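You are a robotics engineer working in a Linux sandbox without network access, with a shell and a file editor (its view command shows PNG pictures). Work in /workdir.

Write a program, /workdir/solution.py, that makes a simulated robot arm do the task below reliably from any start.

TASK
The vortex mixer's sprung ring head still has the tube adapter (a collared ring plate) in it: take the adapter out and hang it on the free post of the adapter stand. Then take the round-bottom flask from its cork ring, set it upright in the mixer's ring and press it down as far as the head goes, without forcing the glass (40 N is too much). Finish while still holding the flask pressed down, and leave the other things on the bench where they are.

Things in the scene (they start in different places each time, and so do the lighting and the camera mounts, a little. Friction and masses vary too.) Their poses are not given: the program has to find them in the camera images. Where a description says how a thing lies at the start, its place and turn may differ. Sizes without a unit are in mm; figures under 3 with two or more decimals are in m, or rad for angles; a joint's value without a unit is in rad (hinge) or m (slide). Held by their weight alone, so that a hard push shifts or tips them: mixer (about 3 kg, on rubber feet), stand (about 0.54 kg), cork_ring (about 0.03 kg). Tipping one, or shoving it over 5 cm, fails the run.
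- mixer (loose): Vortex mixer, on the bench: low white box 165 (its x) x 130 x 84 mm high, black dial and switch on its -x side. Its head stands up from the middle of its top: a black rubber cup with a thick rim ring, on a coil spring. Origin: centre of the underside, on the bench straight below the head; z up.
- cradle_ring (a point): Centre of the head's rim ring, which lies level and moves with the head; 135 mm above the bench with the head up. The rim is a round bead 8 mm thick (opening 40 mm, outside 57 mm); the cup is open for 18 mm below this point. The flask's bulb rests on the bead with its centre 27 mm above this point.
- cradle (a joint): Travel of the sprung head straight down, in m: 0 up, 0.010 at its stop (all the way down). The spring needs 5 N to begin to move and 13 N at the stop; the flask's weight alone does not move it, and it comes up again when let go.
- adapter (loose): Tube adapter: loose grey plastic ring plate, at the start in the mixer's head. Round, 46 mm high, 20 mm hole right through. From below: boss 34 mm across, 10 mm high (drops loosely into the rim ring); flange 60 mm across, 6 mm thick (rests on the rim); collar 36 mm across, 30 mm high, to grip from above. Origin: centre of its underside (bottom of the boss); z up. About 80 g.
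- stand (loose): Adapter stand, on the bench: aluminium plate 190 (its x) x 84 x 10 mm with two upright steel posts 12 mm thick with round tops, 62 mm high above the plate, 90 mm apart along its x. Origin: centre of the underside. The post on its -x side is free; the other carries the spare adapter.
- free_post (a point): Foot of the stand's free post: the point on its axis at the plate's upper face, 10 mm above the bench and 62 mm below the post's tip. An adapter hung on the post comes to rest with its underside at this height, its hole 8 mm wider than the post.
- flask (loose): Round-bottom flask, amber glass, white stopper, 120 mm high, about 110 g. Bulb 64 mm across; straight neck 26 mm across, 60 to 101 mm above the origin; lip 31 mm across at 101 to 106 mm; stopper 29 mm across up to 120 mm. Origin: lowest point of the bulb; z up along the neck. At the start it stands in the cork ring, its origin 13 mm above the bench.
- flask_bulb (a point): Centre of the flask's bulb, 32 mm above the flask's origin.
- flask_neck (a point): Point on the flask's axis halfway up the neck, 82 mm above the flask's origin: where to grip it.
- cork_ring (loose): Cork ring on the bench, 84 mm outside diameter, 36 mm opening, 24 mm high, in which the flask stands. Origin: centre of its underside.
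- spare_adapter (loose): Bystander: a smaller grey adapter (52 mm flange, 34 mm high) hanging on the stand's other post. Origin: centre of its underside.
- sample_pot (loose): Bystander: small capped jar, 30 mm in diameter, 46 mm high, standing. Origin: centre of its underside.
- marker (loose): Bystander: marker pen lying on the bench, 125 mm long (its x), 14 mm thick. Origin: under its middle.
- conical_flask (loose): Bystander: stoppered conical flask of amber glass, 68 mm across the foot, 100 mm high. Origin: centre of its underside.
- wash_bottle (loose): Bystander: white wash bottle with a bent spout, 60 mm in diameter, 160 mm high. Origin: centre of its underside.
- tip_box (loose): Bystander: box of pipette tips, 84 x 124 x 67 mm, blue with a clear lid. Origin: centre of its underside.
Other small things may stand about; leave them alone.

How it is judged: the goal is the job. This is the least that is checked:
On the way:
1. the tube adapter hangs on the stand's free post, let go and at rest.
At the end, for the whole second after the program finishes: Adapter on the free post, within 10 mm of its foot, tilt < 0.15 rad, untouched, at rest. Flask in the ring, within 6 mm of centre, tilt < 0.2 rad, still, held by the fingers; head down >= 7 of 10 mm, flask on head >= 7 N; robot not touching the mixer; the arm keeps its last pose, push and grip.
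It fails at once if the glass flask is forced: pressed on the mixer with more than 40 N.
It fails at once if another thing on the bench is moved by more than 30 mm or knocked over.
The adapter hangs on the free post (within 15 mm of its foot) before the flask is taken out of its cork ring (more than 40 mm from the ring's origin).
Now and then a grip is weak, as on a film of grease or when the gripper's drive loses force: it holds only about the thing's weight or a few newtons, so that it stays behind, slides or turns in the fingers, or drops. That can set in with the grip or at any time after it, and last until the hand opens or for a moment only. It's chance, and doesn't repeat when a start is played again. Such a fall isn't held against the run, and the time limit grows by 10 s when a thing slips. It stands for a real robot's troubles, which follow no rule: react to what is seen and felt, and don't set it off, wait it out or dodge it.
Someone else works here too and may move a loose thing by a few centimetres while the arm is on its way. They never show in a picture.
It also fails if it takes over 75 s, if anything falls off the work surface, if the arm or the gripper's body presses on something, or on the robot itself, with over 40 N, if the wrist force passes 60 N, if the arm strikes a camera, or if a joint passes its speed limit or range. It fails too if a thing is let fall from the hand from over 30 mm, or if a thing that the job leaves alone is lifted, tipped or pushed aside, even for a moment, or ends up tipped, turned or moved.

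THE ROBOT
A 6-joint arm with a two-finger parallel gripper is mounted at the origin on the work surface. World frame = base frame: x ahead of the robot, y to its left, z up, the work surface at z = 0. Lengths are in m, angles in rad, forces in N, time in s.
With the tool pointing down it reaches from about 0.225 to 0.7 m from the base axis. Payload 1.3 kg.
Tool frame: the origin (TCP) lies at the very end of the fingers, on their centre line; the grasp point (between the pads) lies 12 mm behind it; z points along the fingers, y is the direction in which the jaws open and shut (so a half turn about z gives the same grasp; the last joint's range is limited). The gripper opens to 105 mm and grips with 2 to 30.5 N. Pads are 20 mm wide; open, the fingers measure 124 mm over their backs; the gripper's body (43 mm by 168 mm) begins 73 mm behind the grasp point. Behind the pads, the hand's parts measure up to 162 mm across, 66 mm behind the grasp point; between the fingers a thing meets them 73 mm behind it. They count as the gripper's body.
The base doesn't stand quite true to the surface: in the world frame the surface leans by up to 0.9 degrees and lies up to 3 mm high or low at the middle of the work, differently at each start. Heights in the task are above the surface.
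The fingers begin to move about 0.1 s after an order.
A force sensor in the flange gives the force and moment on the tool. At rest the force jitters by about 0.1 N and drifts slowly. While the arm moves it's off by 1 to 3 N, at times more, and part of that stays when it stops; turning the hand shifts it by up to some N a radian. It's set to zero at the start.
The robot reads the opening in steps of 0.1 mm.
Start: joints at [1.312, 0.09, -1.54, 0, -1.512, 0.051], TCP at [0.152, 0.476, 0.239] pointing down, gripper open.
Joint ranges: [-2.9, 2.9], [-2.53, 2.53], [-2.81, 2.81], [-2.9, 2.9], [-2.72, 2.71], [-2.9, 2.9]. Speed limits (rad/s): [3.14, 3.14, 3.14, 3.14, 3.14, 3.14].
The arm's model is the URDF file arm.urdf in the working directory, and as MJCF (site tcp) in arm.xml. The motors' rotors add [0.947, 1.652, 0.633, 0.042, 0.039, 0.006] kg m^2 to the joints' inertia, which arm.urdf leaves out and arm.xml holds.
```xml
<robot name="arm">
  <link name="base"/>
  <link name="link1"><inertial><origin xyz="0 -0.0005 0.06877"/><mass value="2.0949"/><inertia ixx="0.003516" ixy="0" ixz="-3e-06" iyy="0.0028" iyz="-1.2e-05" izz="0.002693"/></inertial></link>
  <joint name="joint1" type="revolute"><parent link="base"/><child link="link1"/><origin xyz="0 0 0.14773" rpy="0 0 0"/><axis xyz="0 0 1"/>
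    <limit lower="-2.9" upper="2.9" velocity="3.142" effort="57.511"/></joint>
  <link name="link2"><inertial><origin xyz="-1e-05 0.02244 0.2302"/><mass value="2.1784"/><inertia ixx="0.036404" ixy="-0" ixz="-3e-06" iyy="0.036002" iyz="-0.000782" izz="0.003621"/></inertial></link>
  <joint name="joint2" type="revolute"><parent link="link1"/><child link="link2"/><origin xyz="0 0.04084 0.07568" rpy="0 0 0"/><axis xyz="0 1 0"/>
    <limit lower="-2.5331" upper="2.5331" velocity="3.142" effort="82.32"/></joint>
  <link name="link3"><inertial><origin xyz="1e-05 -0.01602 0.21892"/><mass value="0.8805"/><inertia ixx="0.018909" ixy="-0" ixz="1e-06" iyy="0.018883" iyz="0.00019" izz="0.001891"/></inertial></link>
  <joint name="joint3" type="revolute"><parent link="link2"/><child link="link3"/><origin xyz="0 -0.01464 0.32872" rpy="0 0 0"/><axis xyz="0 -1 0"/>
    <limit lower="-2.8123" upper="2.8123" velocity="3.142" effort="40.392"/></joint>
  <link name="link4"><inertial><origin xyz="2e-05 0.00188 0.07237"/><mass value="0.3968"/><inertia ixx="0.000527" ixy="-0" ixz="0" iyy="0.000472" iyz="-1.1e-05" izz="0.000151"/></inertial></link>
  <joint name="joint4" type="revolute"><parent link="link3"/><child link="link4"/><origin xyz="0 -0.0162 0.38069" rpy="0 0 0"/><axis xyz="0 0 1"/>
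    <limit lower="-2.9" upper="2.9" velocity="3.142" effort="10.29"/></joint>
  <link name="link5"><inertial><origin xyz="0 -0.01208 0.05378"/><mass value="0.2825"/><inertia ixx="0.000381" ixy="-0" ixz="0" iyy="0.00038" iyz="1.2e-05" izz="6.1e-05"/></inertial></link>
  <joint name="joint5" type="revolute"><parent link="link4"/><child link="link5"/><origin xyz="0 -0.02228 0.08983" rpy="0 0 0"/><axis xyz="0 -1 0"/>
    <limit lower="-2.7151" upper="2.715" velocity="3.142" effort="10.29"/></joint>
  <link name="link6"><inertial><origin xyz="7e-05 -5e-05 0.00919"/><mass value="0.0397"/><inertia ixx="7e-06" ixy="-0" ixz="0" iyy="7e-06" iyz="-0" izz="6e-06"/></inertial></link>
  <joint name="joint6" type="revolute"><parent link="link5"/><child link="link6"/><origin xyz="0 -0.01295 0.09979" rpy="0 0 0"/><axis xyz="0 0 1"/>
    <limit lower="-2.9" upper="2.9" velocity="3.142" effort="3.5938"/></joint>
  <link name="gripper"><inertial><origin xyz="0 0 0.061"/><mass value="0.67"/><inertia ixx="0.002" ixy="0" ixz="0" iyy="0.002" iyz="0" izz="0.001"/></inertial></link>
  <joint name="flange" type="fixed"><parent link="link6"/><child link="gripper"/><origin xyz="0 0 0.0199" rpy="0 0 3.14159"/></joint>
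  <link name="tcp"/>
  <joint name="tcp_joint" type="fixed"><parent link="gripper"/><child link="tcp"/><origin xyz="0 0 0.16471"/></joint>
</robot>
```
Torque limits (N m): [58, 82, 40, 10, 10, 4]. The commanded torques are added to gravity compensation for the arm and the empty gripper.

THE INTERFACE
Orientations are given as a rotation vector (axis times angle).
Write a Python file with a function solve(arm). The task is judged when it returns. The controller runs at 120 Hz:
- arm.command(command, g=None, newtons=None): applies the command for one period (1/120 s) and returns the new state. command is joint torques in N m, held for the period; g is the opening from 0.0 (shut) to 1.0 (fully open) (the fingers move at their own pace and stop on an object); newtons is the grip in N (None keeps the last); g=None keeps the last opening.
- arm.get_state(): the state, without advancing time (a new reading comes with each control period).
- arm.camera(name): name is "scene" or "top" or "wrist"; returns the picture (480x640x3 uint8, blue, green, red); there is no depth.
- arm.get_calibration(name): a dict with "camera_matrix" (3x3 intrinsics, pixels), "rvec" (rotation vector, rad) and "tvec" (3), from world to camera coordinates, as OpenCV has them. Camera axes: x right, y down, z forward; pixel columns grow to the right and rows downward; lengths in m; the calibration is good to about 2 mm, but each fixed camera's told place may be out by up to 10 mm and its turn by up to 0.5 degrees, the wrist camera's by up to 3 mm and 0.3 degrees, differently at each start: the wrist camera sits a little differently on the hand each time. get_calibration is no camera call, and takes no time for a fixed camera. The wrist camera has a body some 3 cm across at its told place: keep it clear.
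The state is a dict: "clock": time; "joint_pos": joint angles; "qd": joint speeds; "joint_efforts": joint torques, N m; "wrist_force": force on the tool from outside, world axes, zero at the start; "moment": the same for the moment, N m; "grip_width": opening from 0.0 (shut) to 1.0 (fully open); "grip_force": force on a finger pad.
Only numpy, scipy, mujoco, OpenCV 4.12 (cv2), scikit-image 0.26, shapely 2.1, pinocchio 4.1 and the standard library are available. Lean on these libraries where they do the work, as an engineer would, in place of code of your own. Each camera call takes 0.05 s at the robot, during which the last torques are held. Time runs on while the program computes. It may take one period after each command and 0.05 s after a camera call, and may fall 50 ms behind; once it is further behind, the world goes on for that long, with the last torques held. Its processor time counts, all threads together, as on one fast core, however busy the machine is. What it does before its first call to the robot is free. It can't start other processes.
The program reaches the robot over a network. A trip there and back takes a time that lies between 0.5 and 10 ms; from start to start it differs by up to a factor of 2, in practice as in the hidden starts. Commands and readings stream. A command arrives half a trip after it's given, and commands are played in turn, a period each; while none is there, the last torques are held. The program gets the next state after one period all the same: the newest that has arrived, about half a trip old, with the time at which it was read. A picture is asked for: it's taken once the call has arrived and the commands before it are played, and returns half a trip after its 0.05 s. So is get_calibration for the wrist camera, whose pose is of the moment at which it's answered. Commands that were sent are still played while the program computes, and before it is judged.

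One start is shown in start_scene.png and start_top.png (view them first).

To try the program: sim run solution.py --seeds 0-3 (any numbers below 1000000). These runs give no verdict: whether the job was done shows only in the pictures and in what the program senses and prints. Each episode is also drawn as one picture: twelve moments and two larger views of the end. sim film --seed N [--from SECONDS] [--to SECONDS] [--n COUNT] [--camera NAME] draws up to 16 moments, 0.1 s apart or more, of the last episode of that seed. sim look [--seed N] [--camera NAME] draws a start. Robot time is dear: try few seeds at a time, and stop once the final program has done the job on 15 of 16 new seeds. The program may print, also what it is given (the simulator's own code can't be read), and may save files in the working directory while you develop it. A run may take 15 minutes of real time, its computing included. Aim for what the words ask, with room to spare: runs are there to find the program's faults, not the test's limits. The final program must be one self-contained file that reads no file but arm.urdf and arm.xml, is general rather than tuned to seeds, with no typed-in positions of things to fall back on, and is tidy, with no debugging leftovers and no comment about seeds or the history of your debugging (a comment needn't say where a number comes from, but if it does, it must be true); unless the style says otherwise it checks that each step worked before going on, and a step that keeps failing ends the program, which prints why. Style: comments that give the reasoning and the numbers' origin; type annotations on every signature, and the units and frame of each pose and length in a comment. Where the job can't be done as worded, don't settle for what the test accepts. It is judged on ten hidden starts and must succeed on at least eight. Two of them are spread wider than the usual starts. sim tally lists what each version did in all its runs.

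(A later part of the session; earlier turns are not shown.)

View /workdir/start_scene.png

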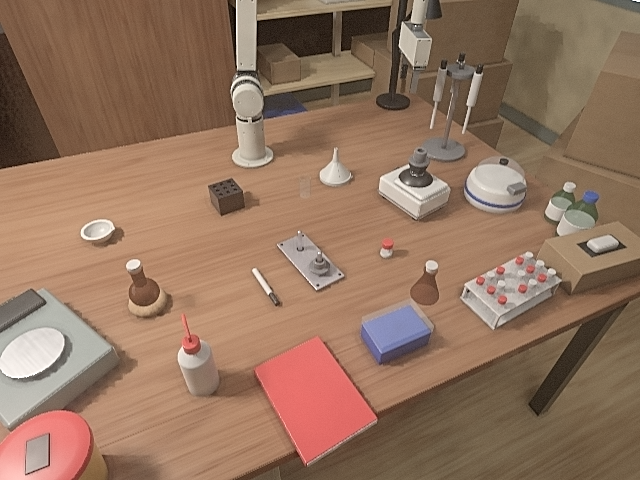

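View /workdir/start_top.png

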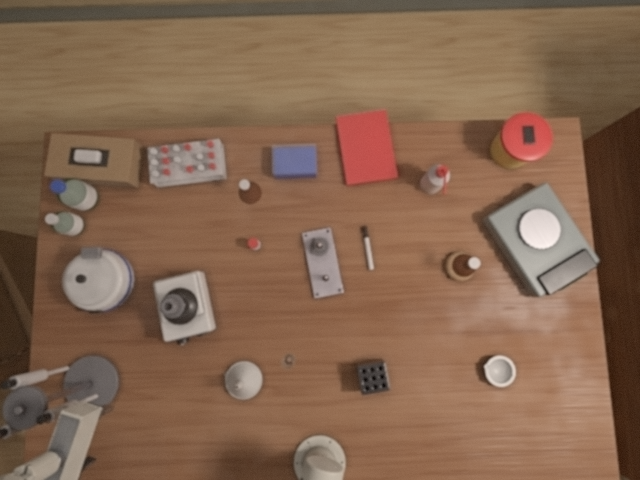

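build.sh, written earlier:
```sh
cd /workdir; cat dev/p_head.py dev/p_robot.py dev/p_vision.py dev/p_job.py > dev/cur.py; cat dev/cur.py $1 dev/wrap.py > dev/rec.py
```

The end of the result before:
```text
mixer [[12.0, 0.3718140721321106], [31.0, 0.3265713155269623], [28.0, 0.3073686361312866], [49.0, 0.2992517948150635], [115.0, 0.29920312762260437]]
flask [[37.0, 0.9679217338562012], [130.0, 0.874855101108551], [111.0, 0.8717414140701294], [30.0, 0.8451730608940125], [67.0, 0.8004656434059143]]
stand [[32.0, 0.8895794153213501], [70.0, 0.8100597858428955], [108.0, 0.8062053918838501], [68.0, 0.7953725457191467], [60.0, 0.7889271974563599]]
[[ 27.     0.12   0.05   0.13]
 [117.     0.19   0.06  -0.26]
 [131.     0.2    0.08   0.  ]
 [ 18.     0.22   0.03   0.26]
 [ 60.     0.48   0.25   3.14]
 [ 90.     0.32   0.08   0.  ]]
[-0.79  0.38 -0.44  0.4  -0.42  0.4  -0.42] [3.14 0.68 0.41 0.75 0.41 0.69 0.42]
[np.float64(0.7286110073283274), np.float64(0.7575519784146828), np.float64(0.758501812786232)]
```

```bash
cd /workdir && ls -la . dev data | head -120 && cat dev/p_head.py dev/p_robot.py
```

```bash
cd /workdir && cat dev/p_vision.py
```

```bash
cd /workdir && head -c 29000 dev/p_job.py
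```

```bash
cd /workdir && tail -c +29001 dev/p_job.py; cat dev/coarse2.py; cat dev/inj.py; cat dev/build.sh
```

```text
.:
total 832
drwxr-xr-x  5 agent agent   4096 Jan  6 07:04 .
drwxr-xr-x 23 root  root    4096 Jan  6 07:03 ..
-rw-r--r--  1 agent agent   3019 Jan  1  1970 arm.urdf
-rw-r--r--  1 agent agent   2062 Jan  1  1970 arm.xml
drwxr-xr-x  3 agent agent   4096 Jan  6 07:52 data
drwxr-xr-x  2 agent agent   4096 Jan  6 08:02 dev
drwxr-xr-x  2 agent agent   4096 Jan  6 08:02 pics
-rw-r--r--  1 agent agent 452991 Jan  1  1970 start_scene.png
-rw-r--r--  1 agent agent 367156 Jan  1  1970 start_top.png

data:
total 642800
drwxr-xr-x 3 agent agent     4096 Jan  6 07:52 .
drwxr-xr-x 5 agent agent     4096 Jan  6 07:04 ..
drwxr-xr-x 2 agent agent     4096 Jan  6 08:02 look
-rw-r--r-- 1 agent agent  2766287 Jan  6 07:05 p0_1799219101269.pkl
-rw-r--r-- 1 agent agent  2766287 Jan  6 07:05 p0_1799219101383.pkl
-rw-r--r-- 1 agent agent 12041370 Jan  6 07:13 p1_0.450.pkl
-rw-r--r-- 1 agent agent 12028719 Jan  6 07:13 p1_0.570.pkl
-rw-r--r-- 1 agent agent 26152302 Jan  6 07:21 r220094904.pkl
-rw-r--r-- 1 agent agent 33373052 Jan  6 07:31 r220697764.pkl
-rw-r--r-- 1 agent agent 32782794 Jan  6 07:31 r220700223.pkl
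-rw-r--r-- 1 agent agent 37722226 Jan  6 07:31 r220700408.pkl
-rw-r--r-- 1 agent agent 40628999 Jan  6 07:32 r220724229.pkl
-rw-r--r-- 1 agent agent 26565934 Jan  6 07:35 r220948040.pkl
-rw-r--r-- 1 agent agent 26932507 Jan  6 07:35 r220949453.pkl
-rw-r--r-- 1 agent agent 26608738 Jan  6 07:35 r220949980.pkl
-rw-r--r-- 1 agent agent 26657947 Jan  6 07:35 r220959044.pkl
-rw-r--r-- 1 agent agent 26591272 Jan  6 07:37 r221059178.pkl
-rw-r--r-- 1 agent agent 28132286 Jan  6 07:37 r221070787.pkl
-rw-r--r-- 1 agent agent 28068820 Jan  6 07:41 r221289510.pkl
-rw-r--r-- 1 agent agent 43170107 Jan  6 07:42 r221353235.pkl
-rw-r--r-- 1 agent agent 36330354 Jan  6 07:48 r221693315.pkl
-rw-r--r-- 1 agent agent 51263195 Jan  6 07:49 r221750371.pkl
-rw-r--r-- 1 agent agent 48271037 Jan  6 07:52 r221951538.pkl
-rw-r--r-- 1 agent agent 45901712 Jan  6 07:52 r221962631.pkl
-rw-r--r-- 1 agent agent 43395629 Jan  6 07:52 r221964680.pkl

dev:
total 304
drwxr-xr-x 2 agent agent  4096 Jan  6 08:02 .
drwxr-xr-x 5 agent agent  4096 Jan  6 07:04 ..
-rw-r--r-- 1 agent agent   132 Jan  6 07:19 build.sh
-rw-r--r-- 1 agent agent  3808 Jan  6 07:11 coarse.py
-rw-r--r-- 1 agent agent  1259 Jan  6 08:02 coarse2.py
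-rw-r--r-- 1 agent agent  1761 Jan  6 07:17 ctl.py
-rw-r--r-- 1 agent agent 77483 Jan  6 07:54 cur.py
-rw-r--r-- 1 agent agent   335 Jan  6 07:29 ed.py
-rw-r--r-- 1 agent agent   991 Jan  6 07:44 ev.py
-rw-r--r-- 1 agent agent    45 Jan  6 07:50 inj.json
-rw-r--r-- 1 agent agent  1207 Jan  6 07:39 inj.py
-rw-r--r-- 1 agent agent  2764 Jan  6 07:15 measure.py
-rw-r--r-- 1 agent agent  5057 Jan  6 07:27 p_head.py
-rw-r--r-- 1 agent agent 34322 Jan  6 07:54 p_job.py
-rw-r--r-- 1 agent agent 10951 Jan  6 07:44 p_robot.py
-rw-r--r-- 1 agent agent 27153 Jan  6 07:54 p_vision.py
-rw-r--r-- 1 agent agent   898 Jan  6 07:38 press.py
-rw-r--r-- 1 agent agent   670 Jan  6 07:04 probe0.py
-rw-r--r-- 1 agent agent  3049 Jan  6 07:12 probe1.py
-rw-r--r-- 1 agent agent 79949 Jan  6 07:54 rec.py
-rw-r--r-- 1 agent agent  1629 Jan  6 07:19 show.py
-rw-r--r-- 1 agent agent  1259 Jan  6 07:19 wrap.py
"""Hang the mixer's tube adapter on the stand, then press the round flask into the mixer's head.

The top camera says roughly where things are. Just before each approach the wrist camera
measures the thing again, by fitting its known outline to the edges in the picture, so it
does not matter if someone has moved it. Every step is checked by touch or by sight; a
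failed check raises Setback, and that half of the job is taken up again from what is seen.

Units are m, rad, N and s throughout. Frames:
  world  the robot's base frame, z up
  tool   origin at the fingertips (TCP), z along the fingers, y along the jaws' travel
  thing  origin and axes as in the task's description of that thing
  camera x right, y down, z forward
"""
from __future__ import annotations

from collections.abc import Callable, Iterator, Sequence
from contextlib import suppress
from dataclasses import dataclass, replace
from typing import Any

import cv2
import mujoco
import numpy as np
from scipy.interpolate import CubicSpline
from scipy.linalg import block_diag
from scipy.ndimage import map_coordinates
from scipy.optimize import least_squares
from scipy.spatial.transform import Rotation

Array = np.ndarray
UP = np.array([0.0, 0.0, 1.0])


class Setback(Exception):
    """A step did not pass its check; the message says why."""


# ---------------------------------------------------------------------------------------
# Geometry
# ---------------------------------------------------------------------------------------

def rotation(rotvec: Array) -> Array:
    """Rotation matrix of a rotation vector (rad)."""
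    return cv2.Rodrigues(np.asarray(rotvec, float))[0]


def turn_between(start: Array, end: Array) -> Array:
    """Rotation vector (rad, parent axes) that takes the axes `start` to the axes `end`."""
    return Rotation.from_matrix(end @ start.T).as_rotvec()


def heading(yaw: float) -> Array:
    """Level unit vector, world frame, at `yaw` (rad) from the x axis."""
    return np.array([np.cos(yaw), np.sin(yaw), 0.0])


def bearing(vector: Array) -> float:
    """Angle (rad) from the x axis to the level part of a world vector."""
    return float(np.arctan2(vector[1], vector[0]))


def level_distance(a: Array, b: Array) -> float:
    """Distance (m) between two world points as seen from above."""
    return float(np.linalg.norm((a - b)[:2]))


def at_height(point: Array, z: float) -> Array:
    """The world point (m) at height `z` straight above or below `point`."""
    return np.array([point[0], point[1], z])


@dataclass(frozen=True)
class Pose:
    """A frame's origin `p` (m) and axes `R` (columns), both in its parent frame."""
    p: Array
    R: Array

    def __matmul__(self, child: Pose) -> Pose:
        return Pose(self.p + self.R @ child.p, self.R @ child.R)

    def inverse(self) -> Pose:
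        return Pose(-self.R.T @ self.p, self.R.T)

    def to_parent(self, points: Array) -> Array:
        return points @ self.R.T + self.p

    def to_local(self, points: Array) -> Array:
        return (points - self.p) @ self.R

    def nudged(self, step: Array) -> Pose:
        """Shifted by step[:3] (m) and turned about its origin by step[3:] (rad), parent axes."""
        return Pose(self.p + step[:3], rotation(step[3:]) @ self.R)

    def shifted(self, offset: Array) -> Pose:
        return Pose(self.p + offset, self.R)

    def swung(self, turn: Array, pivot: Array) -> Pose:
        """Turned by the rotation vector `turn` (rad) about `pivot` (m), both in the parent."""
        matrix = rotation(turn)
        return Pose(pivot + matrix @ (self.p - pivot), matrix @ self.R)

    def along(self, z: float) -> Array:
        """The point `z` (m) along the frame's own z axis, in the parent frame."""
        return self.p + z * self.R[:, 2]

    @property
    def tilt(self) -> float:
        """Angle (rad) between the frame's z axis and the parent's."""
        return float(np.arccos(np.clip(self.R[2, 2], -1.0, 1.0)))


def upright(point: Array, yaw: float = 0.0) -> Pose:
    """World pose of a thing that stands at `point` (m), turned by `yaw` (rad)."""
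    return Pose(np.asarray(point, float), rotation(yaw * UP))


def hand_down(point: Array, yaw: float) -> Pose:
    """World pose of the tool pointing down at `point` (m), its camera side towards `yaw` (rad)."""
    return Pose(point, rotation(yaw * UP) @ np.diag([1.0, -1.0, -1.0]))


def hand_for(thing: Pose, in_hand: Pose, yaw: float) -> Pose:
    """World pose of the tool that puts a round thing's origin and axis at the world pose
    `thing`, when it sits at `in_hand` (tool frame). Its spin is free, and is used to line
    the jaws up as they are in hand_down(..., yaw)."""
    def axes(axis: Array, jaws: Array) -> Array:
        across = np.cross(jaws, axis)
        across /= np.linalg.norm(across)
        return np.c_[across, np.cross(axis, across), axis]
    matrix = (axes(thing.R[:, 2], heading(yaw - np.pi / 2))
              @ axes(in_hand.R[:, 2], np.array([0.0, 1.0, 0.0])).T)
    return Pose(thing.p - matrix @ in_hand.p, matrix)


# ---------------------------------------------------------------------------------------
# Arm and gripper
# ---------------------------------------------------------------------------------------

DT = 1 / 120                 # s, control period
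FULL_OPENING = 0.105         # m
# Joint friction, fitted to the torques of free test moves. Joint 4 hardly turned in those
# and takes the figures of joint 5, which has the same torque rating.
DRY_FRICTION = np.array([1.67, 4.85, 1.95, 0.47, 0.47, 0.152])       # N m
VISCOUS_FRICTION = np.array([1.44, 4.0, 0.87, 0.40, 0.40, 0.171])    # N m s/rad
TORQUE_LIMIT = np.array([57.0, 82.0, 40.0, 10.0, 10.0, 3.5])         # N m
BANDWIDTH = 20.0             # rad/s, low enough to stay well damped with 20 ms in the loop
LAG = 1.5 * DT               # s, typical age of a reading when the answer to it takes effect
JOINT_SPEED = 1.7            # rad/s, planned peak: a little over half the limit
JOINT_MARGIN = 0.08          # rad, kept free at each end of a joint's range
SHOULDER = np.array([0.0, 0.0, 0.2234])    # m, world; from arm.urdf like the next two
HAND_LENGTH = 0.2844         # m, from joint 5 to the TCP
STRETCH = 0.785              # m, shoulder to joint 5; the elbow is straight at 0.799
BUMP_FORCE = 12.0            # N, well over the sensor's 1 to 3 N error while moving


class Robot:
    """Torque control of the arm along straight tool paths, and the gripper."""

    def __init__(self, arm: Any) -> None:
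        self.arm = arm
        self.model = mujoco.MjModel.from_xml_path("arm.xml")
        self.model.opt.gravity[:] = 0.0      # the robot adds gravity compensation itself
        self.model.opt.disableflags |= mujoco.mjtDisableBit.mjDSBL_CONSTRAINT
        self.data = mujoco.MjData(self.model)
        self.state = arm.get_state()
        self.q_goal = np.array(self.state["joint_pos"])      # rad
        self.qd_goal = np.zeros(6)                           # rad/s
        self.goal = self.kinematics(self.q_goal)             # tool pose being tracked, world
        self.error_sum = np.zeros(6)                         # rad s
        self.force = np.array(self.state["wrist_force"])     # N, world, smoothed
        self.push = np.zeros(3)                              # N, world, fed forward at the TCP
        self.opening_goal = FULL_OPENING                     # m
        self.grip_goal = 20.0                                # N

    @property
    def clock(self) -> float:
        return float(self.state["clock"])

    @property
    def tool(self) -> Pose:
        """Measured tool pose, world frame."""
        return self.kinematics(self.state["joint_pos"])

    @property
    def opening(self) -> float:
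        """Measured gap between the pads (m)."""
        return float(self.state["grip_width"]) * FULL_OPENING

    def kinematics(self, q: Array) -> Pose:
        """Tool pose, world frame, at joint angles `q` (rad)."""
        self.data.qpos[:] = q
        mujoco.mj_kinematics(self.model, self.data)
        return Pose(self.data.site_xpos[0].copy(), self.data.site_xmat[0].reshape(3, 3).copy())

    def jacobian(self) -> Array:
        """TCP Jacobian (linear rows, then angular) at the angles last given to kinematics."""
        jacobian = np.zeros((6, 6))
        mujoco.mj_comPos(self.model, self.data)
        mujoco.mj_jacSite(self.model, self.data, jacobian[:3], jacobian[3:], 0)
        return jacobian

    def joint_angles(self, tool: Pose, q: Array) -> Array:
        """Joint angles (rad) near `q` that give the world pose `tool`, by Newton's method."""
        for _ in range(30):
            now = self.kinematics(q)
            error = np.r_[tool.p - now.p, turn_between(now.R, tool.R)]
            if np.abs(error).max() < 1e-7:
                return q
            step = np.linalg.solve(self.jacobian(), error)
            q = q + step / max(1.0, np.abs(step).max() / 0.3)
        raise Setback(f"the hand cannot reach {tool.p.round(3)}")

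    def send(self, torque: Array) -> None:
        """Apply joint torques (N m) for one period."""
        self.state = self.arm.command(np.clip(torque, -TORQUE_LIMIT, TORQUE_LIMIT),
                                      self.opening_goal / FULL_OPENING, self.grip_goal)
        self.force += 0.35 * (np.asarray(self.state["wrist_force"]) - self.force)

    def track(self, goal: Pose) -> None:
        """One period of control towards the world tool pose `goal`."""
        self.track_joints(self.joint_angles(goal, self.q_goal))

    def track_joints(self, q_goal: Array) -> None:
        """One period of computed-torque control towards the joint angles `q_goal` (rad)."""
        goal = self.kinematics(q_goal)
        torque = self.jacobian()[:3].T @ self.push
        qd_goal = (q_goal - self.q_goal) / DT
        qdd_goal = np.clip((qd_goal - self.qd_goal) / DT, -12.0, 12.0)
        self.goal, self.q_goal, self.qd_goal = goal, q_goal, qd_goal

        q, qd = np.asarray(self.state["joint_pos"]), np.asarray(self.state["qd"])
        error = q_goal - (q + LAG * qd)
        self.error_sum = np.clip(self.error_sum + error * DT, -0.002, 0.002)
        self.data.qpos[:], self.data.qvel[:] = q, qd_goal
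        self.data.qacc[:] = (qdd_goal + BANDWIDTH ** 2 * (error + 3.0 * self.error_sum)
                             + 1.4 * BANDWIDTH * (qd_goal - qd))
        mujoco.mj_inverse(self.model, self.data)
        # Dry friction is cancelled in the direction of travel or, at rest, of the error.
        # Cancelling a little less than all of it means this term cannot make a joint hunt.
        direction = np.clip(qd_goal / 0.004 + error / 0.0004, -1.0, 1.0)
        friction = 0.93 * DRY_FRICTION * direction + VISCOUS_FRICTION * qd_goal
        self.send(torque + self.data.qfrc_inverse + friction)

    def hold(self, seconds: float) -> None:
        for _ in range(round(seconds / DT)):
            self.track_joints(self.q_goal)

    def rest(self, seconds: float = 2 * DT) -> None:
        """Settle, then for `seconds` leave the arm to its joint friction and `push` alone.

        Those torques hold it still by themselves while a picture is taken and worked on.
        """
        for period in range(round(0.5 / DT)):
            self.track_joints(self.q_goal)
            if period >= 6 and np.abs(self.state["qd"]).max() < 0.006:
                break
        self.kinematics(self.q_goal)
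        self.error_sum[:] = 0.0
        torque = self.jacobian()[:3].T @ self.push
        for _ in range(round(seconds / DT)):
            self.send(torque)

    def in_range(self, angles: Array) -> bool:
        """Whether joint angles (rad), one set or many, keep clear of the joints' ends."""
        return bool(np.all(np.abs(angles) < self.model.jnt_range[:, 1] - JOINT_MARGIN))

    def plan(self, goal: Pose, q: Array) -> Array:
        """Joint angles (rad) along a straight path from `q` to the world tool pose `goal`.

        The hand turns the way round that keeps the joints in range.
        """
        start = self.kinematics(q)
        short = turn_between(start.R, goal.R)
        angle = np.linalg.norm(short)
        for turn in [short, short * (1 - 2 * np.pi / angle)] if angle > 0.5 else [short]:
            step, angles = np.r_[goal.p - start.p, turn], [q]
            for progress in np.linspace(0.0, 1.0, 17)[1:]:
                angles.append(self.joint_angles(start.nudged(progress * step), angles[-1]))
            if self.in_range(np.array(angles)):
                return np.array(angles)
        raise Setback(f"a joint would leave its range on the way to {goal.p.round(3)}")

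    def follow(self, angles: Array, speed: float = 0.6, limit: float = BUMP_FORCE) -> None:
        """Run through evenly spaced joint angles (rad) with minimum jerk, the TCP at up to
        `speed` (m/s). Gives up if the force on the hand changes by more than `limit` (N)."""
        points = [self.kinematics(q).p for q in angles]
        length = np.linalg.norm(np.diff(points, axis=0), axis=1).sum()
        sweep = np.abs(np.diff(angles, axis=0)).max() * (len(angles) - 1)
        # A minimum-jerk move peaks at 1.875 length / T in speed and 5.77 length / T^2 in
        # acceleration, which is kept to 2 m/s^2 for the tool and 8 rad/s^2 for a joint.
        duration = max(0.2, 1.875 * length / speed, 1.875 * sweep / JOINT_SPEED,
                       np.sqrt(5.77 * length / 2.0), np.sqrt(5.77 * sweep / 8.0))
        u = np.linspace(0.0, 1.0, int(duration / DT) + 2)[1:]
        path = CubicSpline(np.linspace(0.0, 1.0, len(angles)), angles)
        baseline = self.force.copy()
        for q in path(u ** 3 * (10 - 15 * u + 6 * u * u)):
            self.track_joints(q)
            if np.linalg.norm(self.force - baseline) > limit:
                self.halt()
                raise Setback(f"the hand met something at {self.tool.p.round(3)}")
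            baseline += (self.force - baseline) * DT / 1.0      # follows the sensor's drift

    def move(self, goal: Pose, speed: float = 0.6, limit: float = BUMP_FORCE) -> None:
        """Go straight to the world tool pose `goal`; `speed` and `limit` as in follow."""
        self.follow(self.plan(goal, self.q_goal), speed, limit)

    def halt(self) -> None:
        """Stop where the arm is, rather than where it was meant to be."""
        self.q_goal = np.array(self.state["joint_pos"])
        self.goal = self.kinematics(self.q_goal)
        self.qd_goal = np.zeros(6)
        self.error_sum[:] = 0.0
        self.hold(0.05)

    def shift(self, offset: Array, speed: float = 0.3, limit: float = BUMP_FORCE) -> None:
        """Move by `offset` (m, world) without turning."""
        self.move(self.goal.shifted(offset), speed, limit)

    def feel_down(self, distance: float, speed: float, touch: float) -> bool:
        """Sink by up to `distance` (m) at `speed` (m/s); stop and say so on `touch` (N)."""
        baseline, start = self.force[2], self.goal
        for period in range(int(distance / speed / DT)):
            self.track(start.shifted(-UP * speed * DT * period))
            if self.force[2] - baseline > touch:
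                self.halt()
                return True
        return False

    def set_jaws(self, opening: float, newtons: float) -> None:
        """Order an opening (m) and a grip (N), and wait until the fingers have stopped."""
        self.opening_goal, self.grip_goal = opening, newtons
        self.hold(0.25)      # the fingers start after 0.1 s, and slowly
        for _ in range(30):
            before = self.opening
            self.hold(0.05)
            if abs(self.opening - before) < 0.0002:
                break


def within_reach(tool: Pose) -> Pose:
    """The world pose `tool`, drawn in towards the base if the elbow would be near straight."""
    wrist = tool.along(-HAND_LENGTH) - SHOULDER
    excess = np.hypot(*wrist[:2]) - np.sqrt(max(STRETCH ** 2 - wrist[2] ** 2, 0.0))
    return Pose(tool.p - max(excess, 0.0) * heading(bearing(wrist)), tool.R)
```

```text
# ---------------------------------------------------------------------------------------
# What the things look like (sizes from the task's description unless marked as measured)
# ---------------------------------------------------------------------------------------

# A picture has two layers: light (log brightness) and warmth (log of red over blue). For
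# each, an edge says whether it rises (+1) or falls (-1) outwards, does either (0), or is
# of no use (None). Warmth still shows an edge where the hand's shadow has evened the light.
Contrast = tuple[int | None, int | None]
DARK: Contrast = (+1, None)          # black rubber or a hole
NEUTRAL: Contrast = (None, +1)       # grey or white, against wood or amber
SHADED: Contrast = (0, +1)           # the same, or against its own shaded side
AMBER: Contrast = (0, -1)

RIM_HEIGHT = 0.135           # m, mixer frame: centre of the head's rim ring, head up
DOME_HEIGHT = 0.085          # m, mixer frame: foot of the black dome under the head (measured)
DOME_RADIUS = 0.0487         # m (measured, both from wrist pictures)
ADAPTER_SEAT = 0.129         # m, mixer frame: rim + half its 8 mm bead - the 10 mm boss
FLASK_SEAT = 0.130           # m, mixer frame: rim + 27 mm to the bulb's centre - its radius
HEAD_TRAVEL = 0.010          # m
ADAPTER_HEIGHT = 0.046       # m
COLLAR_WIDTH = 0.036         # m
POST_FOOT = np.array([-0.045, 0.0, 0.010])     # m, stand frame: foot of the free post
POST_HEIGHT = 0.062          # m
PLATE_HALF = np.array([0.095, 0.042])          # m, stand frame
FLASK_HEIGHT = 0.120         # m
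BULB_RADIUS = 0.032          # m, also the height of the bulb's centre in the flask frame
NECK_WIDTH = 0.026           # m
STOPPER_WIDTH = 0.029        # m; the pads reach up past the neck, and close on this
FLASK_IN_CORK = 0.013        # m, height of the flask's origin above the bench


@dataclass(frozen=True)
class Edge:
    """A stretch of a thing's outline, as points in the thing's frame (m)."""
    points: Array
    tangents: Array
    outward: Array           # directions from the edge's inner side to its outer side
    contrast: Contrast

    def strength(self, across: Sequence[Array], along: Sequence[Array], not_wood: Array) -> Array:
        """Evidence for this edge, from each layer's gradient across it and along it. Only
        amber edges count on wood's colours, which rules out the grain for the others."""
        evidence = np.max([(slope * sign if sign else np.abs(slope)) - np.abs(stray)
                           for sign, slope, stray in zip(self.contrast, across, along)
                           if sign is not None], axis=0)
        return evidence if self.contrast == AMBER else evidence * not_wood


@dataclass(frozen=True)
class Shape:
    """A thing's model: its edges as seen from a point (m, thing frame), and its bulk."""
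    edges: Callable[[Array], list[Edge]]
    # Share of the outline that must lie on edges for a fit to be believed. It is set
    # between what right and wrong fits reach in wrist pictures.
    trust: float
    profile: Sequence[tuple[float, float]] = ()    # (z, radius) in m, for what it hides
    # Rings inside it, as (z, radius) in m and whether they look warm (amber) or not (white).
    tints: Sequence[tuple[float, float, bool]] = ()

    def hides(self, points: Array, eye: Array) -> Array:
        """Which of `points` the thing's bulk hides from `eye` (both m, thing frame)."""
        if not self.profile:
            return np.zeros(len(points), bool)
        rays = eye - points
        rays /= np.linalg.norm(rays, axis=1, keepdims=True)
        probes = points[:, None] + rays[:, None] * np.arange(0.003, 0.2, 0.003)[:, None]
        radius = np.interp(probes[..., 2], *np.transpose(self.profile), left=0.0, right=0.0)
        return np.any(np.hypot(probes[..., 0], probes[..., 1]) < radius - 0.0005, axis=1)


def circle(z: float, radius: float, contrast: Contrast, normal: Array = UP) -> Edge:
    """Circle of `radius` (m) about the point `z` (m) up the thing's axis."""
    first = np.cross(normal, [0.6, 0.8, 0.01])
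    first /= np.linalg.norm(first)
    angles = np.linspace(0.0, 2 * np.pi, int(40 + 800 * radius), endpoint=False)[:, None]
    outward = np.cos(angles) * first + np.sin(angles) * np.cross(normal, first)
    return Edge(z * UP + radius * outward, np.cross(normal, outward), outward, contrast)


def ball(z: float, radius: float, contrast: Contrast, eye: Array) -> Edge:
    """Silhouette from `eye` (m, thing frame) of a sphere centred `z` (m) up the axis."""
    distance = np.linalg.norm(eye - z * UP)
    normal, sine = (eye - z * UP) / distance, radius / distance
    edge = circle(z, radius * np.sqrt(1 - sine ** 2), contrast, normal)
    return replace(edge, points=edge.points + normal * radius * sine)


def line(start: Array, end: Array, outward: Array, contrast: Contrast) -> Edge:
    """Straight edge between two points (m, thing frame), sampled about every 3 mm."""
    count = int(np.linalg.norm(end - start) / 0.003) + 2
    ones = np.ones((count, 1))
    return Edge(np.linspace(start, end, count), ones * (end - start), ones * outward, contrast)


def mixer_edges(eye: Array) -> list[Edge]:
    """The black dome on the white housing: coaxial with the head, and far easier to see."""
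    return [circle(DOME_HEIGHT, DOME_RADIUS, DARK)]


def flanks(low: float, high: float, radius: float, contrast: Contrast, eye: Array) -> list[Edge]:
    """Silhouette from `eye` (m, thing frame) of a cylinder from z = `low` to `high` (m).

    Seen nearly end on, the flanks are too short to be of use, and are left out.
    """
    distance = np.hypot(eye[0], eye[1])
    if distance < 0.3 * abs(eye[2] - high) + radius:
        return []
    sides = [heading(bearing(eye) + s * np.arccos(radius / distance)) for s in (-1, 1)]
    return [line(radius * side + low * UP, radius * side + high * UP, side, contrast)
            for side in sides]


def adapter_edges(eye: Array) -> list[Edge]:
    """Flange, collar, boss and hole. The edges are chamfered, so the radii were measured."""
    edges = [circle(0.016, 0.0296, SHADED), circle(0.010, 0.0298, SHADED),
             *flanks(0.019, 0.043, COLLAR_WIDTH / 2, SHADED, eye)]
    if eye[2] > ADAPTER_HEIGHT:
        edges += [circle(ADAPTER_HEIGHT, 0.0172, SHADED), circle(ADAPTER_HEIGHT, 0.0102, DARK)]
    else:
        edges += [circle(ADAPTER_HEIGHT, 0.0178, SHADED), circle(0.0, 0.0166, SHADED)]
        edges += [circle(0.0, 0.0102, DARK)] if eye[2] < 0 else []
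    return edges


def stand_edges(eye: Array) -> list[Edge]:
    """The rim of the grey plate, against the warmer wood."""
    corners = [np.r_[PLATE_HALF * s, POST_FOOT[2]] for s in ((1, 1), (-1, 1), (-1, -1), (1, -1))]
    return [line(a + 0.04 * (b - a), b - 0.04 * (b - a), np.cross(b - a, UP), NEUTRAL)
            for a, b in zip(corners, corners[1:] + corners[:1])]


def flask_edges(eye: Array) -> list[Edge]:
    """The white stopper (twelve-sided: 14.3 mm is its measured mean radius), neck and bulb."""
    return [circle(FLASK_HEIGHT, 0.0143, SHADED), ball(BULB_RADIUS, BULB_RADIUS, AMBER, eye),
            circle(0.110, 0.0143, NEUTRAL), *flanks(0.064, 0.098, NECK_WIDTH / 2, AMBER, eye),
            *flanks(0.111, 0.119, 0.0143, NEUTRAL, eye)]


MIXER = Shape(mixer_edges, 0.75)
STAND = Shape(stand_edges, 0.8)
ADAPTER = Shape(adapter_edges, 0.64,
                profile=[(0.0, 0.017), (0.0099, 0.017), (0.01, 0.03), (0.016, 0.03),
                         (0.0161, 0.018), (ADAPTER_HEIGHT, 0.018)])
FLASK = Shape(flask_edges, 0.64, tints=[(0.117, 0.007, False), (BULB_RADIUS, 0.026, True)],
              profile=[*((BULB_RADIUS * (1 - np.cos(a)), BULB_RADIUS * np.sin(a))
                         for a in np.linspace(0.0, 2.72, 14)),
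                       (0.1, 0.013), (0.101, 0.0155), (0.106, 0.0155), (FLASK_HEIGHT, 0.0145)])


# ---------------------------------------------------------------------------------------
# Pictures
# ---------------------------------------------------------------------------------------

class View:
    """One picture, the camera that took it, and which of its pixels show the bench."""

    def __init__(self, image: Array, matrix: Array, carrier: Pose, mount: Pose) -> None:
        """`carrier` is the world pose of what bears the camera, `mount` the camera's on it."""
        self.image, self.matrix, self.carrier, self.mount = image, matrix, carrier, mount
        # In logarithms an edge is as strong in shade as in light; the offset tames the noise.
        self.log = cv2.log(cv2.GaussianBlur(image, (0, 0), 0.8).astype(np.float32) + 8.0)
        self.light, self.warmth = self.log[..., 1].copy(), self.log[..., 2] - self.log[..., 0]
        # The middle rows show mostly bench in both cameras, and neither floor nor gripper.
        self.bench = np.s_[120:400:4, 40:600:4]
        self.wood_warmth = float(np.median(self.warmth[self.bench]))
        self.wood_light = float(np.median(self.light[self.bench]))
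        # Grey, white or dark, and 3 pixels around. Grey that faces the bench is dark and warm.
        not_wood = (self.warmth < 0.75 * self.wood_warmth) | (self.light < self.wood_light - 0.55)
        self.not_wood = cv2.dilate(not_wood.astype(np.uint8), np.ones((7, 7)))
        self.clear = np.zeros(image.shape[:2], np.uint8)
        self.clear[4:-4, 4:-4] = 1

    @property
    def camera(self) -> Pose:
        return self.carrier @ self.mount

    def project(self, points: Array, camera: Pose | None = None) -> Array:
        """Pixel positions (column, row) of world points (m)."""
        local = (camera or self.camera).to_local(points)
        return local[..., :2] / local[..., 2:] * np.diag(self.matrix)[:2] + self.matrix[:2, 2]

    def sample(self, layer: Array, points: Array) -> Array:
        """Values of a picture layer where the world points (m) appear."""
        return map_coordinates(layer, self.project(points).T[::-1], order=1, mode="nearest")

    def is_clear(self, pixels: Array) -> Array:
        return map_coordinates(self.clear, pixels.T[::-1], order=0) > 0

    def mask_hand(self, opening: float) -> None:
        """Mask the fingers, `opening` (m) apart, and the gripper's body in a wrist picture."""
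        # Rows of (x, y beyond the pad's face, z), m, tool frame: boxes drawn a few
        # millimetres larger than a finger and its carriage look in the pictures.
        finger = [(x, y, 0.002) for x in (-0.013, 0.013) for y in (-0.002, 0.012)]
        finger += [(x, y, -0.08) for x in (-0.016, 0.018) for y in (-0.002, 0.018)]
        carriage = [(x, y, -0.075) for x in (0.0, 0.024) for y in (-0.003, 0.04)]
        for part in (finger, carriage):
            for side in (-1, 1):
                corners = (np.array(part) + [0, opening / 2, 0]) * [1, side, 1]
                pixels = self.project(self.carrier.to_parent(corners)).astype(np.int32)
                cv2.fillConvexPoly(self.clear, cv2.convexHull(pixels), 0)
        self.clear[452:] = 0

    def mask_thing(self, shape: Shape, pose: Pose) -> None:
        """Mask a thing at the world pose `pose`, with 3 mm to spare."""
        rings = [self.project(pose.to_parent(circle(z, r + 0.003, SHADED).points))
                 for z, r in shape.profile]
        for pair in zip(rings, rings[1:]):
            cv2.fillConvexPoly(self.clear, cv2.convexHull(np.vstack(pair).astype(np.int32)), 0)


class Plan:
    """A picture redrawn as maps seen from straight above, to search for things by colour.

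    Colours are taken relative to the wooden bench, which fills most of any picture, so the
    lamps' strength and tint drop out. Every map runs from 0 (no) to 1 (yes), except `cork`.
    """

    def __init__(self, view: View, low: Array, high: Array, cell: float) -> None:
        """Maps the world rectangle from `low` to `high` (x, y in m) in squares of `cell` (m)."""
        self.view, self.cell = view, cell
        self.x, self.y = np.mgrid[low[0]:high[0]:cell, low[1]:high[1]:cell]
        reach = np.hypot(self.x, self.y)
        self.allowed = (reach > 0.2) & (reach < 0.76)       # m, a little more than the arm's
        warmth = view.warmth
        hue = (view.light - view.log[..., 0]) / np.maximum(warmth, 0.1)
        hue -= np.median(hue[view.bench])
        light = view.light - view.wood_light
        self.grey = np.clip((0.75 - warmth / view.wood_warmth) / 0.3, 0, 1) * (warmth > -0.15)
        self.dark = np.clip(-light / 0.5, 0, 1)
        self.white = self.grey * np.clip(light / 0.3 + 0.5, 0, 1)
        self.amber = self.dark * (1 - self.grey)
        self.mid_grey = self.grey * np.clip(light / 0.2 + 4.0, 0, 1)      # not black
        self.cork = np.clip(hue / 0.12, -1, 1) * (1 - self.grey)      # + if yellower

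    def at(self, layer: Array, z: float, unseen: float = 0.0) -> Array:
        """Map of `layer` for things at height `z` (m); `unseen` where the view is blocked."""
        camera = self.view.camera
        corner = np.array([self.x[0, 0], self.y[0, 0], z]) - camera.p
        warp = self.view.matrix @ camera.R.T @ np.c_[[0, self.cell, 0], [self.cell, 0, 0], corner]
        layer = np.where(self.view.clear, layer, unseen).astype(np.float32)
        return cv2.warpPerspective(layer, warp, self.x.shape[::-1], borderValue=unseen,
                                   flags=cv2.INTER_LINEAR | cv2.WARP_INVERSE_MAP)

    def offsets(self, reach: float) -> Array:
        """World x and y offsets (m) of the cells of a kernel that spans `reach` (m) each way."""
        cells = int(reach / self.cell) + 1
        return np.mgrid[-cells:cells + 1, -cells:cells + 1] * self.cell

    def ring_mean(self, chart: Array, inner: float, outer: float) -> Array:
        """Mean of a map between two radii (m) around each cell."""
        radius = np.hypot(*self.offsets(outer))
        kernel = ((radius >= inner) & (radius <= outer)).astype(np.float32)
        return cv2.filter2D(chart, -1, kernel / kernel.sum())

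    def best(self, score: Array, z: float) -> tuple[Array, tuple[int, ...]]:
        """World point (m) at height `z`, and cell, of the highest score within reach."""
        cell = np.unravel_index(np.where(self.allowed, score, -np.inf).argmax(), score.shape)
        return np.array([self.x[cell], self.y[cell], z]), cell

    def find_mixer(self) -> Pose:
        """World pose of the best dark disc on a white housing that has wood around it."""
        dome = self.ring_mean(self.at(self.dark, 0.095, 0.5), 0.03, 0.045)
        housing = self.ring_mean(self.at(self.white, DOME_HEIGHT, 0.5), 0.052, 0.062)
        around = self.ring_mean(self.at(self.grey, 0.04, 0.2), 0.125, 0.14)
        return upright(self.best(dome * housing * (1 - around), 0.0)[0])

    def find_flask(self) -> Pose:
        """World pose of the best white stopper over an amber bulb. The cork ring below
        tells the round flask from the conical one."""
        white = self.at(self.white, FLASK_IN_CORK + FLASK_HEIGHT)
        stopper = self.ring_mean(white, 0.0, 0.012) - 2 * self.ring_mean(white, 0.02, 0.03)
        bulb = self.ring_mean(self.at(self.amber, FLASK_IN_CORK + BULB_RADIUS), 0.0, 0.028)
        cork = self.ring_mean(self.at(self.cork, 0.018), 0.032, 0.04)
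        return upright(self.best(np.maximum(stopper, 0) * (bulb + 1.5 * cork), FLASK_IN_CORK)[0])

    def find_plate(self, yaws: Array) -> Pose:
        """World pose of the best grey rectangle of the plate's size, at one of `yaws` (rad)."""
        grey = self.at(self.grey, POST_FOOT[2], 0.5)
        x, y = self.offsets(0.125)
        scores = []
        for yaw in yaws:
            beyond = np.maximum(np.abs(x * np.cos(yaw) + y * np.sin(yaw)) - PLATE_HALF[0],
                                np.abs(y * np.cos(yaw) - x * np.sin(yaw)) - PLATE_HALF[1])
            inside, border = beyond < 0, (beyond > 0) & (beyond < 0.016)
            scores.append(cv2.filter2D(grey, -1, inside / inside.sum() - border / border.sum()))
        centre, cell = self.best(np.max(scores, axis=0), 0.0)
        return upright(centre, yaws[np.argmax([score[cell] for score in scores])])

    def clutter(self, z: float, stand: Pose) -> Array:
        """Map of what is not bare wood, drawn as if it all stood `z` (m) high, but for the
        stand (at that world pose) if `z` is above its posts."""
        red = self.view.log[..., 2] - self.view.log[..., 1] > 0.7
        things = np.maximum(self.grey, red | (self.view.warmth < -0.15)).astype(np.float32)
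        if z > POST_FOOT[2] + POST_HEIGHT:
            corners = [np.r_[(PLATE_HALF + 0.015) * (x, y), 0.0] for x in (-1, 1) for y in (-1, 1)]
            pixels = self.view.project(stand.to_parent(np.array(corners))).astype(np.int32)
            cv2.fillConvexPoly(things, cv2.convexHull(pixels), 0.0)
        return self.ring_mean(self.at(things, z), 0.0, 0.015)

    def newcomers(self, before: View, colour: Array, zone: Array) -> Iterator[Array]:
        """World points (m) on the bench, likeliest first, where a patch of `colour` has
        appeared since the picture `before`, within the cells marked in `zone`."""
        change = np.clip(np.abs(self.view.log - before.log).max(axis=2) / 0.1 - 0.7, 0, 1)
        score = self.ring_mean(self.at(change * colour, 0.03), 0.0, 0.028) * zone
        for _ in range(3):
            point, cell = self.best(score, 0.0)
            if score[cell] < 0.25:
                return
            score[np.hypot(self.x - point[0], self.y - point[1]) < 0.06] = 0.0
            yield point

    def facing_spare(self, stand: Pose) -> Pose:
        """The world pose `stand` or its half turn, whichever has the spare adapter at +x.

        The plate may look anything from dark to glaring, so the spare's flange is told by
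        how much it differs from the bare plate between the posts.
        """
        def light(x: float, radius: float) -> Array:
            points = circle(0.014, radius, SHADED).points + [x, 0.0, 0.0]
            return self.view.sample(self.view.light, stand.to_parent(points))
        bare = np.median(light(0.0, 0.01))
        plus, minus = (np.median(np.abs(light(x, 0.018) - bare)) for x in (0.045, -0.045))
        return stand if plus > minus else stand.nudged(np.r_[0, 0, 0, np.pi * UP])


# ---------------------------------------------------------------------------------------
# Fitting outlines to edges
# ---------------------------------------------------------------------------------------

EDGE_CONTRAST = 0.015        # log units per pixel: a step of about 4 %, above the noise


@dataclass(frozen=True)
class Fit:
    pose: Pose               # world pose of the thing
    mount: Pose              # pose of the camera on its carrier
    hits: int                # visible outline points that lie on an edge
    gaps: int                # and those that do not

    @property
    def support(self) -> float:
        """Share of the visible outline that lies on edges; a mere scrap of it is no proof."""
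        return self.hits / max(self.hits + self.gaps, 25)

    @property
    def merit(self) -> int:
        """For choosing between fits: unlike support, it gains nothing by hiding from view."""
        return self.hits - self.gaps


def outline(view: View, camera: Pose, shape: Shape,
            pose: Pose) -> Iterator[tuple[Edge, Array, Array, Array]]:
    """Each edge of a thing at the world pose `pose`, seen from the world pose `camera`: the
    edge, the points that face the camera (m, thing frame), their pixels and their outward unit normals."""
    eye = pose.to_local(camera.p)
    for edge in shape.edges(eye):
        pixels, ahead, out = (view.project(pose.to_parent(edge.points + 1e-4 * offset), camera)
                              for offset in (0.0, edge.tangents, edge.outward))
        normals = (ahead - pixels)[:, ::-1] * [1, -1]
        normals /= np.linalg.norm(normals, axis=1, keepdims=True) + 1e-12
        normals *= np.sign(np.sum((out - pixels) * normals, axis=1, keepdims=True))
        # One point in 3 pixels at most, or a circle seen edge on would crowd them at its ends.
        run = np.cumsum(np.linalg.norm(np.diff(pixels, axis=0, prepend=pixels[:1]), axis=1))
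        seen = (np.diff(run // 3, prepend=-1) > 0) & ~shape.hides(edge.points, eye)
        yield edge, edge.points[seen], pixels[seen], normals[seen]


def match_edges(view: View, camera: Pose, shape: Shape, pose: Pose,
                reach: float) -> tuple[Array, ...]:
    """Search up to `reach` (pixels) across the outline of a thing at the world pose `pose`.

    Returns the outline's points (m, thing frame), the edge pixels found for them, the
    search directions and the edges' contrast.
    """
    steps = np.arange(-reach - 0.5, reach + 0.6, 0.5)
    found = []
    for edge, points, pixels, normals in outline(view, camera, shape, pose):
        clear = view.is_clear(pixels)
        points, pixels, normals = points[clear], pixels[clear], normals[clear]
        # Three scan lines side by side: an edge that runs along the outline shows in all
        # of them alike, while wood grain that crosses it does not.
        aside = np.multiply.outer([-1.5, 0.0, 1.5], normals[:, ::-1] * [1, -1])
        probes = (pixels + aside)[:, :, None] + steps[:, None] * normals[:, None]
        slopes = [np.gradient(map_coordinates(layer, probes.T[::-1], order=1).T, 0.5, axis=2)
                  for layer in (view.light, view.warmth)]
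        slope = edge.strength([s.mean(axis=0) for s in slopes], [s.std(axis=0) for s in slopes],
                              map_coordinates(view.not_wood, probes[1].T[::-1], order=0).T)
        # The root keeps a strong edge further off from outweighing a fair one close by.
        merit = np.sqrt(np.maximum(slope, 0)) * (1 - 0.5 * (steps / (reach + 1)) ** 2)
        peak, rows = merit[:, 1:-1].argmax(axis=1) + 1, np.arange(len(pixels))
        before, top, after = (slope[rows, peak + k] for k in (-1, 0, 1))
        vertex = 0.5 * (before - after) / np.minimum(before - 2 * top + after, -1e-9)
        offsets = steps[peak] + 0.5 * np.clip(vertex, -1, 1)
        found.append((points, pixels + offsets[:, None] * normals, normals, top))
    return tuple(np.concatenate(part) for part in zip(*found))


def fit(views: Sequence[View], shape: Shape, guess: Pose, doubt: Array,
        mount_doubt: Array = np.zeros((6, 6)), reach: float = 8.0) -> Fit:
    """Pose of a thing that best explains the edges in `views`, all from one camera.

    The columns of `doubt` are the ways in which the world pose `guess` may be out, as steps
    for Pose.nudged of one standard deviation; `mount_doubt` is the same for the camera's
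    mount. The search for edges narrows from `reach` (pixels) as the fit closes in.
    """
    basis = block_diag(doubt, mount_doubt)
    basis = basis[:, basis.any(axis=0)]

    def poses(x: Array) -> tuple[Pose, Pose]:
        step = basis @ x
        return guess.nudged(step[:6]), views[0].mount.nudged(step[6:])

    def misses(x: Array, matches: list[tuple[Array, ...]]) -> Array:
        """Distance (pixels) from each outline point to its edge; NaN where there is none."""
        pose, mount = poses(x)
        parts = []
        for view, (points, pixels, normals, contrast) in zip(views, matches):
            offsets = view.project(pose.to_parent(points), view.carrier @ mount) - pixels
            parts.append(np.where(contrast > EDGE_CONTRAST, np.sum(offsets * normals, 1), np.nan))
        return np.concatenate(parts)

    def residuals(x: Array, matches: list[tuple[Array, ...]], soft: float) -> Array:
        """Misses under a Cauchy loss, so that wrong edges lose their pull, and the prior."""
        miss = np.nan_to_num(misses(x, matches))
        return np.r_[np.sign(miss) * soft * np.sqrt(np.log1p((miss / soft) ** 2)), x]

    x = np.zeros(basis.shape[1])
    for width in np.maximum(reach * 0.65 ** np.arange(5), 2.5):
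        pose, mount = poses(x)
        matches = [match_edges(view, view.carrier @ mount, shape, pose, width) for view in views]
        x = least_squares(residuals, x, args=(matches, width / 4), method="lm", xtol=1e-3,
                          max_nfev=6 * (len(x) + 1)).x
    # On an edge means within 1.5 pixels or, close up, within the 0.6 mm by which the
    # things' facets and chamfers depart from their models.
    pose, mount = poses(x)
    depth = views[-1].camera.to_local(pose.along(0.04))[2]
    close = np.abs(misses(x, matches)) < max(1.5, 0.0006 * views[-1].matrix[0, 0] / depth)
    # Look-alikes can supply edges too, but not the right height and colours as well. The
    # stopper measures up to 0.4 of the wood's warmth, the bulb 1.0 or more.
    close &= abs(pose.p[2] - guess.p[2]) < 0.016
    for z, radius, warm in shape.tints:
        warmth = views[-1].sample(views[-1].warmth, pose.to_parent(circle(z, radius, AMBER).points))
        close &= (np.median(warmth) > 0.65 * views[-1].wood_warmth) == warm
    return Fit(pose, mount, int(close.sum()), int((~close).sum()))


def search(view: View, shape: Shape, guesses: Sequence[Pose], span: float, doubt: Array) -> Fit:
    """Best fit near any of the world poses `guesses`, or up to `span` (m) to their side.

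    Each guess is slid over a level grid and scored by how well the picture's gradients line
    up with its outline's normals, whatever their strength; the best few are then fitted.
    """
    units = []               # gradients as complex numbers, scaled to a length of nearly 1
    for layer in (view.light, view.warmth):
        down, right = np.gradient(cv2.GaussianBlur(layer, (0, 0), 1.5))
        gradient = right + 1j * down
        units.append(gradient / (np.abs(gradient) + EDGE_CONTRAST / 2) * view.clear)
    camera, candidates = view.camera, []
    to_pixels = (view.matrix @ camera.R.T).astype(np.float32)
    rows, columns = view.clear.shape
    for guess in guesses:
        cell = 3 * camera.to_local(guess.along(0.03))[2] / view.matrix[0, 0]     # 3 pixels
        cells = int(span / cell)
        shifts = cell * np.mgrid[-cells:cells + 1, -cells:cells + 1, 0:1].reshape(3, -1)
        score, count = np.zeros(shifts.shape[1]), 0
        for edge, points, _, normals in outline(view, camera, shape, guess):
            points, normals = guess.to_parent(points[::2]) - camera.p, normals[::2]
            u, v, w = (to_pixels @ points.T.astype(np.float32))[:, :, None] \
                + (to_pixels @ shifts.astype(np.float32))[:, None, :]
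            index = (np.clip(v / w + 0.5, 0, rows - 1).astype(np.int32) * columns
                     + np.clip(u / w + 0.5, 0, columns - 1).astype(np.int32))
            turned = [unit.take(index) * (normals @ [[1], [-1j]]).astype(np.complex64) for unit in units]
            score += edge.strength([t.real for t in turned], [t.imag for t in turned],
                                   view.not_wood.take(index)).sum(axis=0)
            count += len(points)
        candidates.append((score.max() / count, guess.shifted(shifts[:, score.argmax()])))
    candidates.sort(key=lambda candidate: -candidate[0])
    return max((fit([view], shape, guess, doubt) for _, guess in candidates[:5]),
               key=lambda found: found.merit)
```

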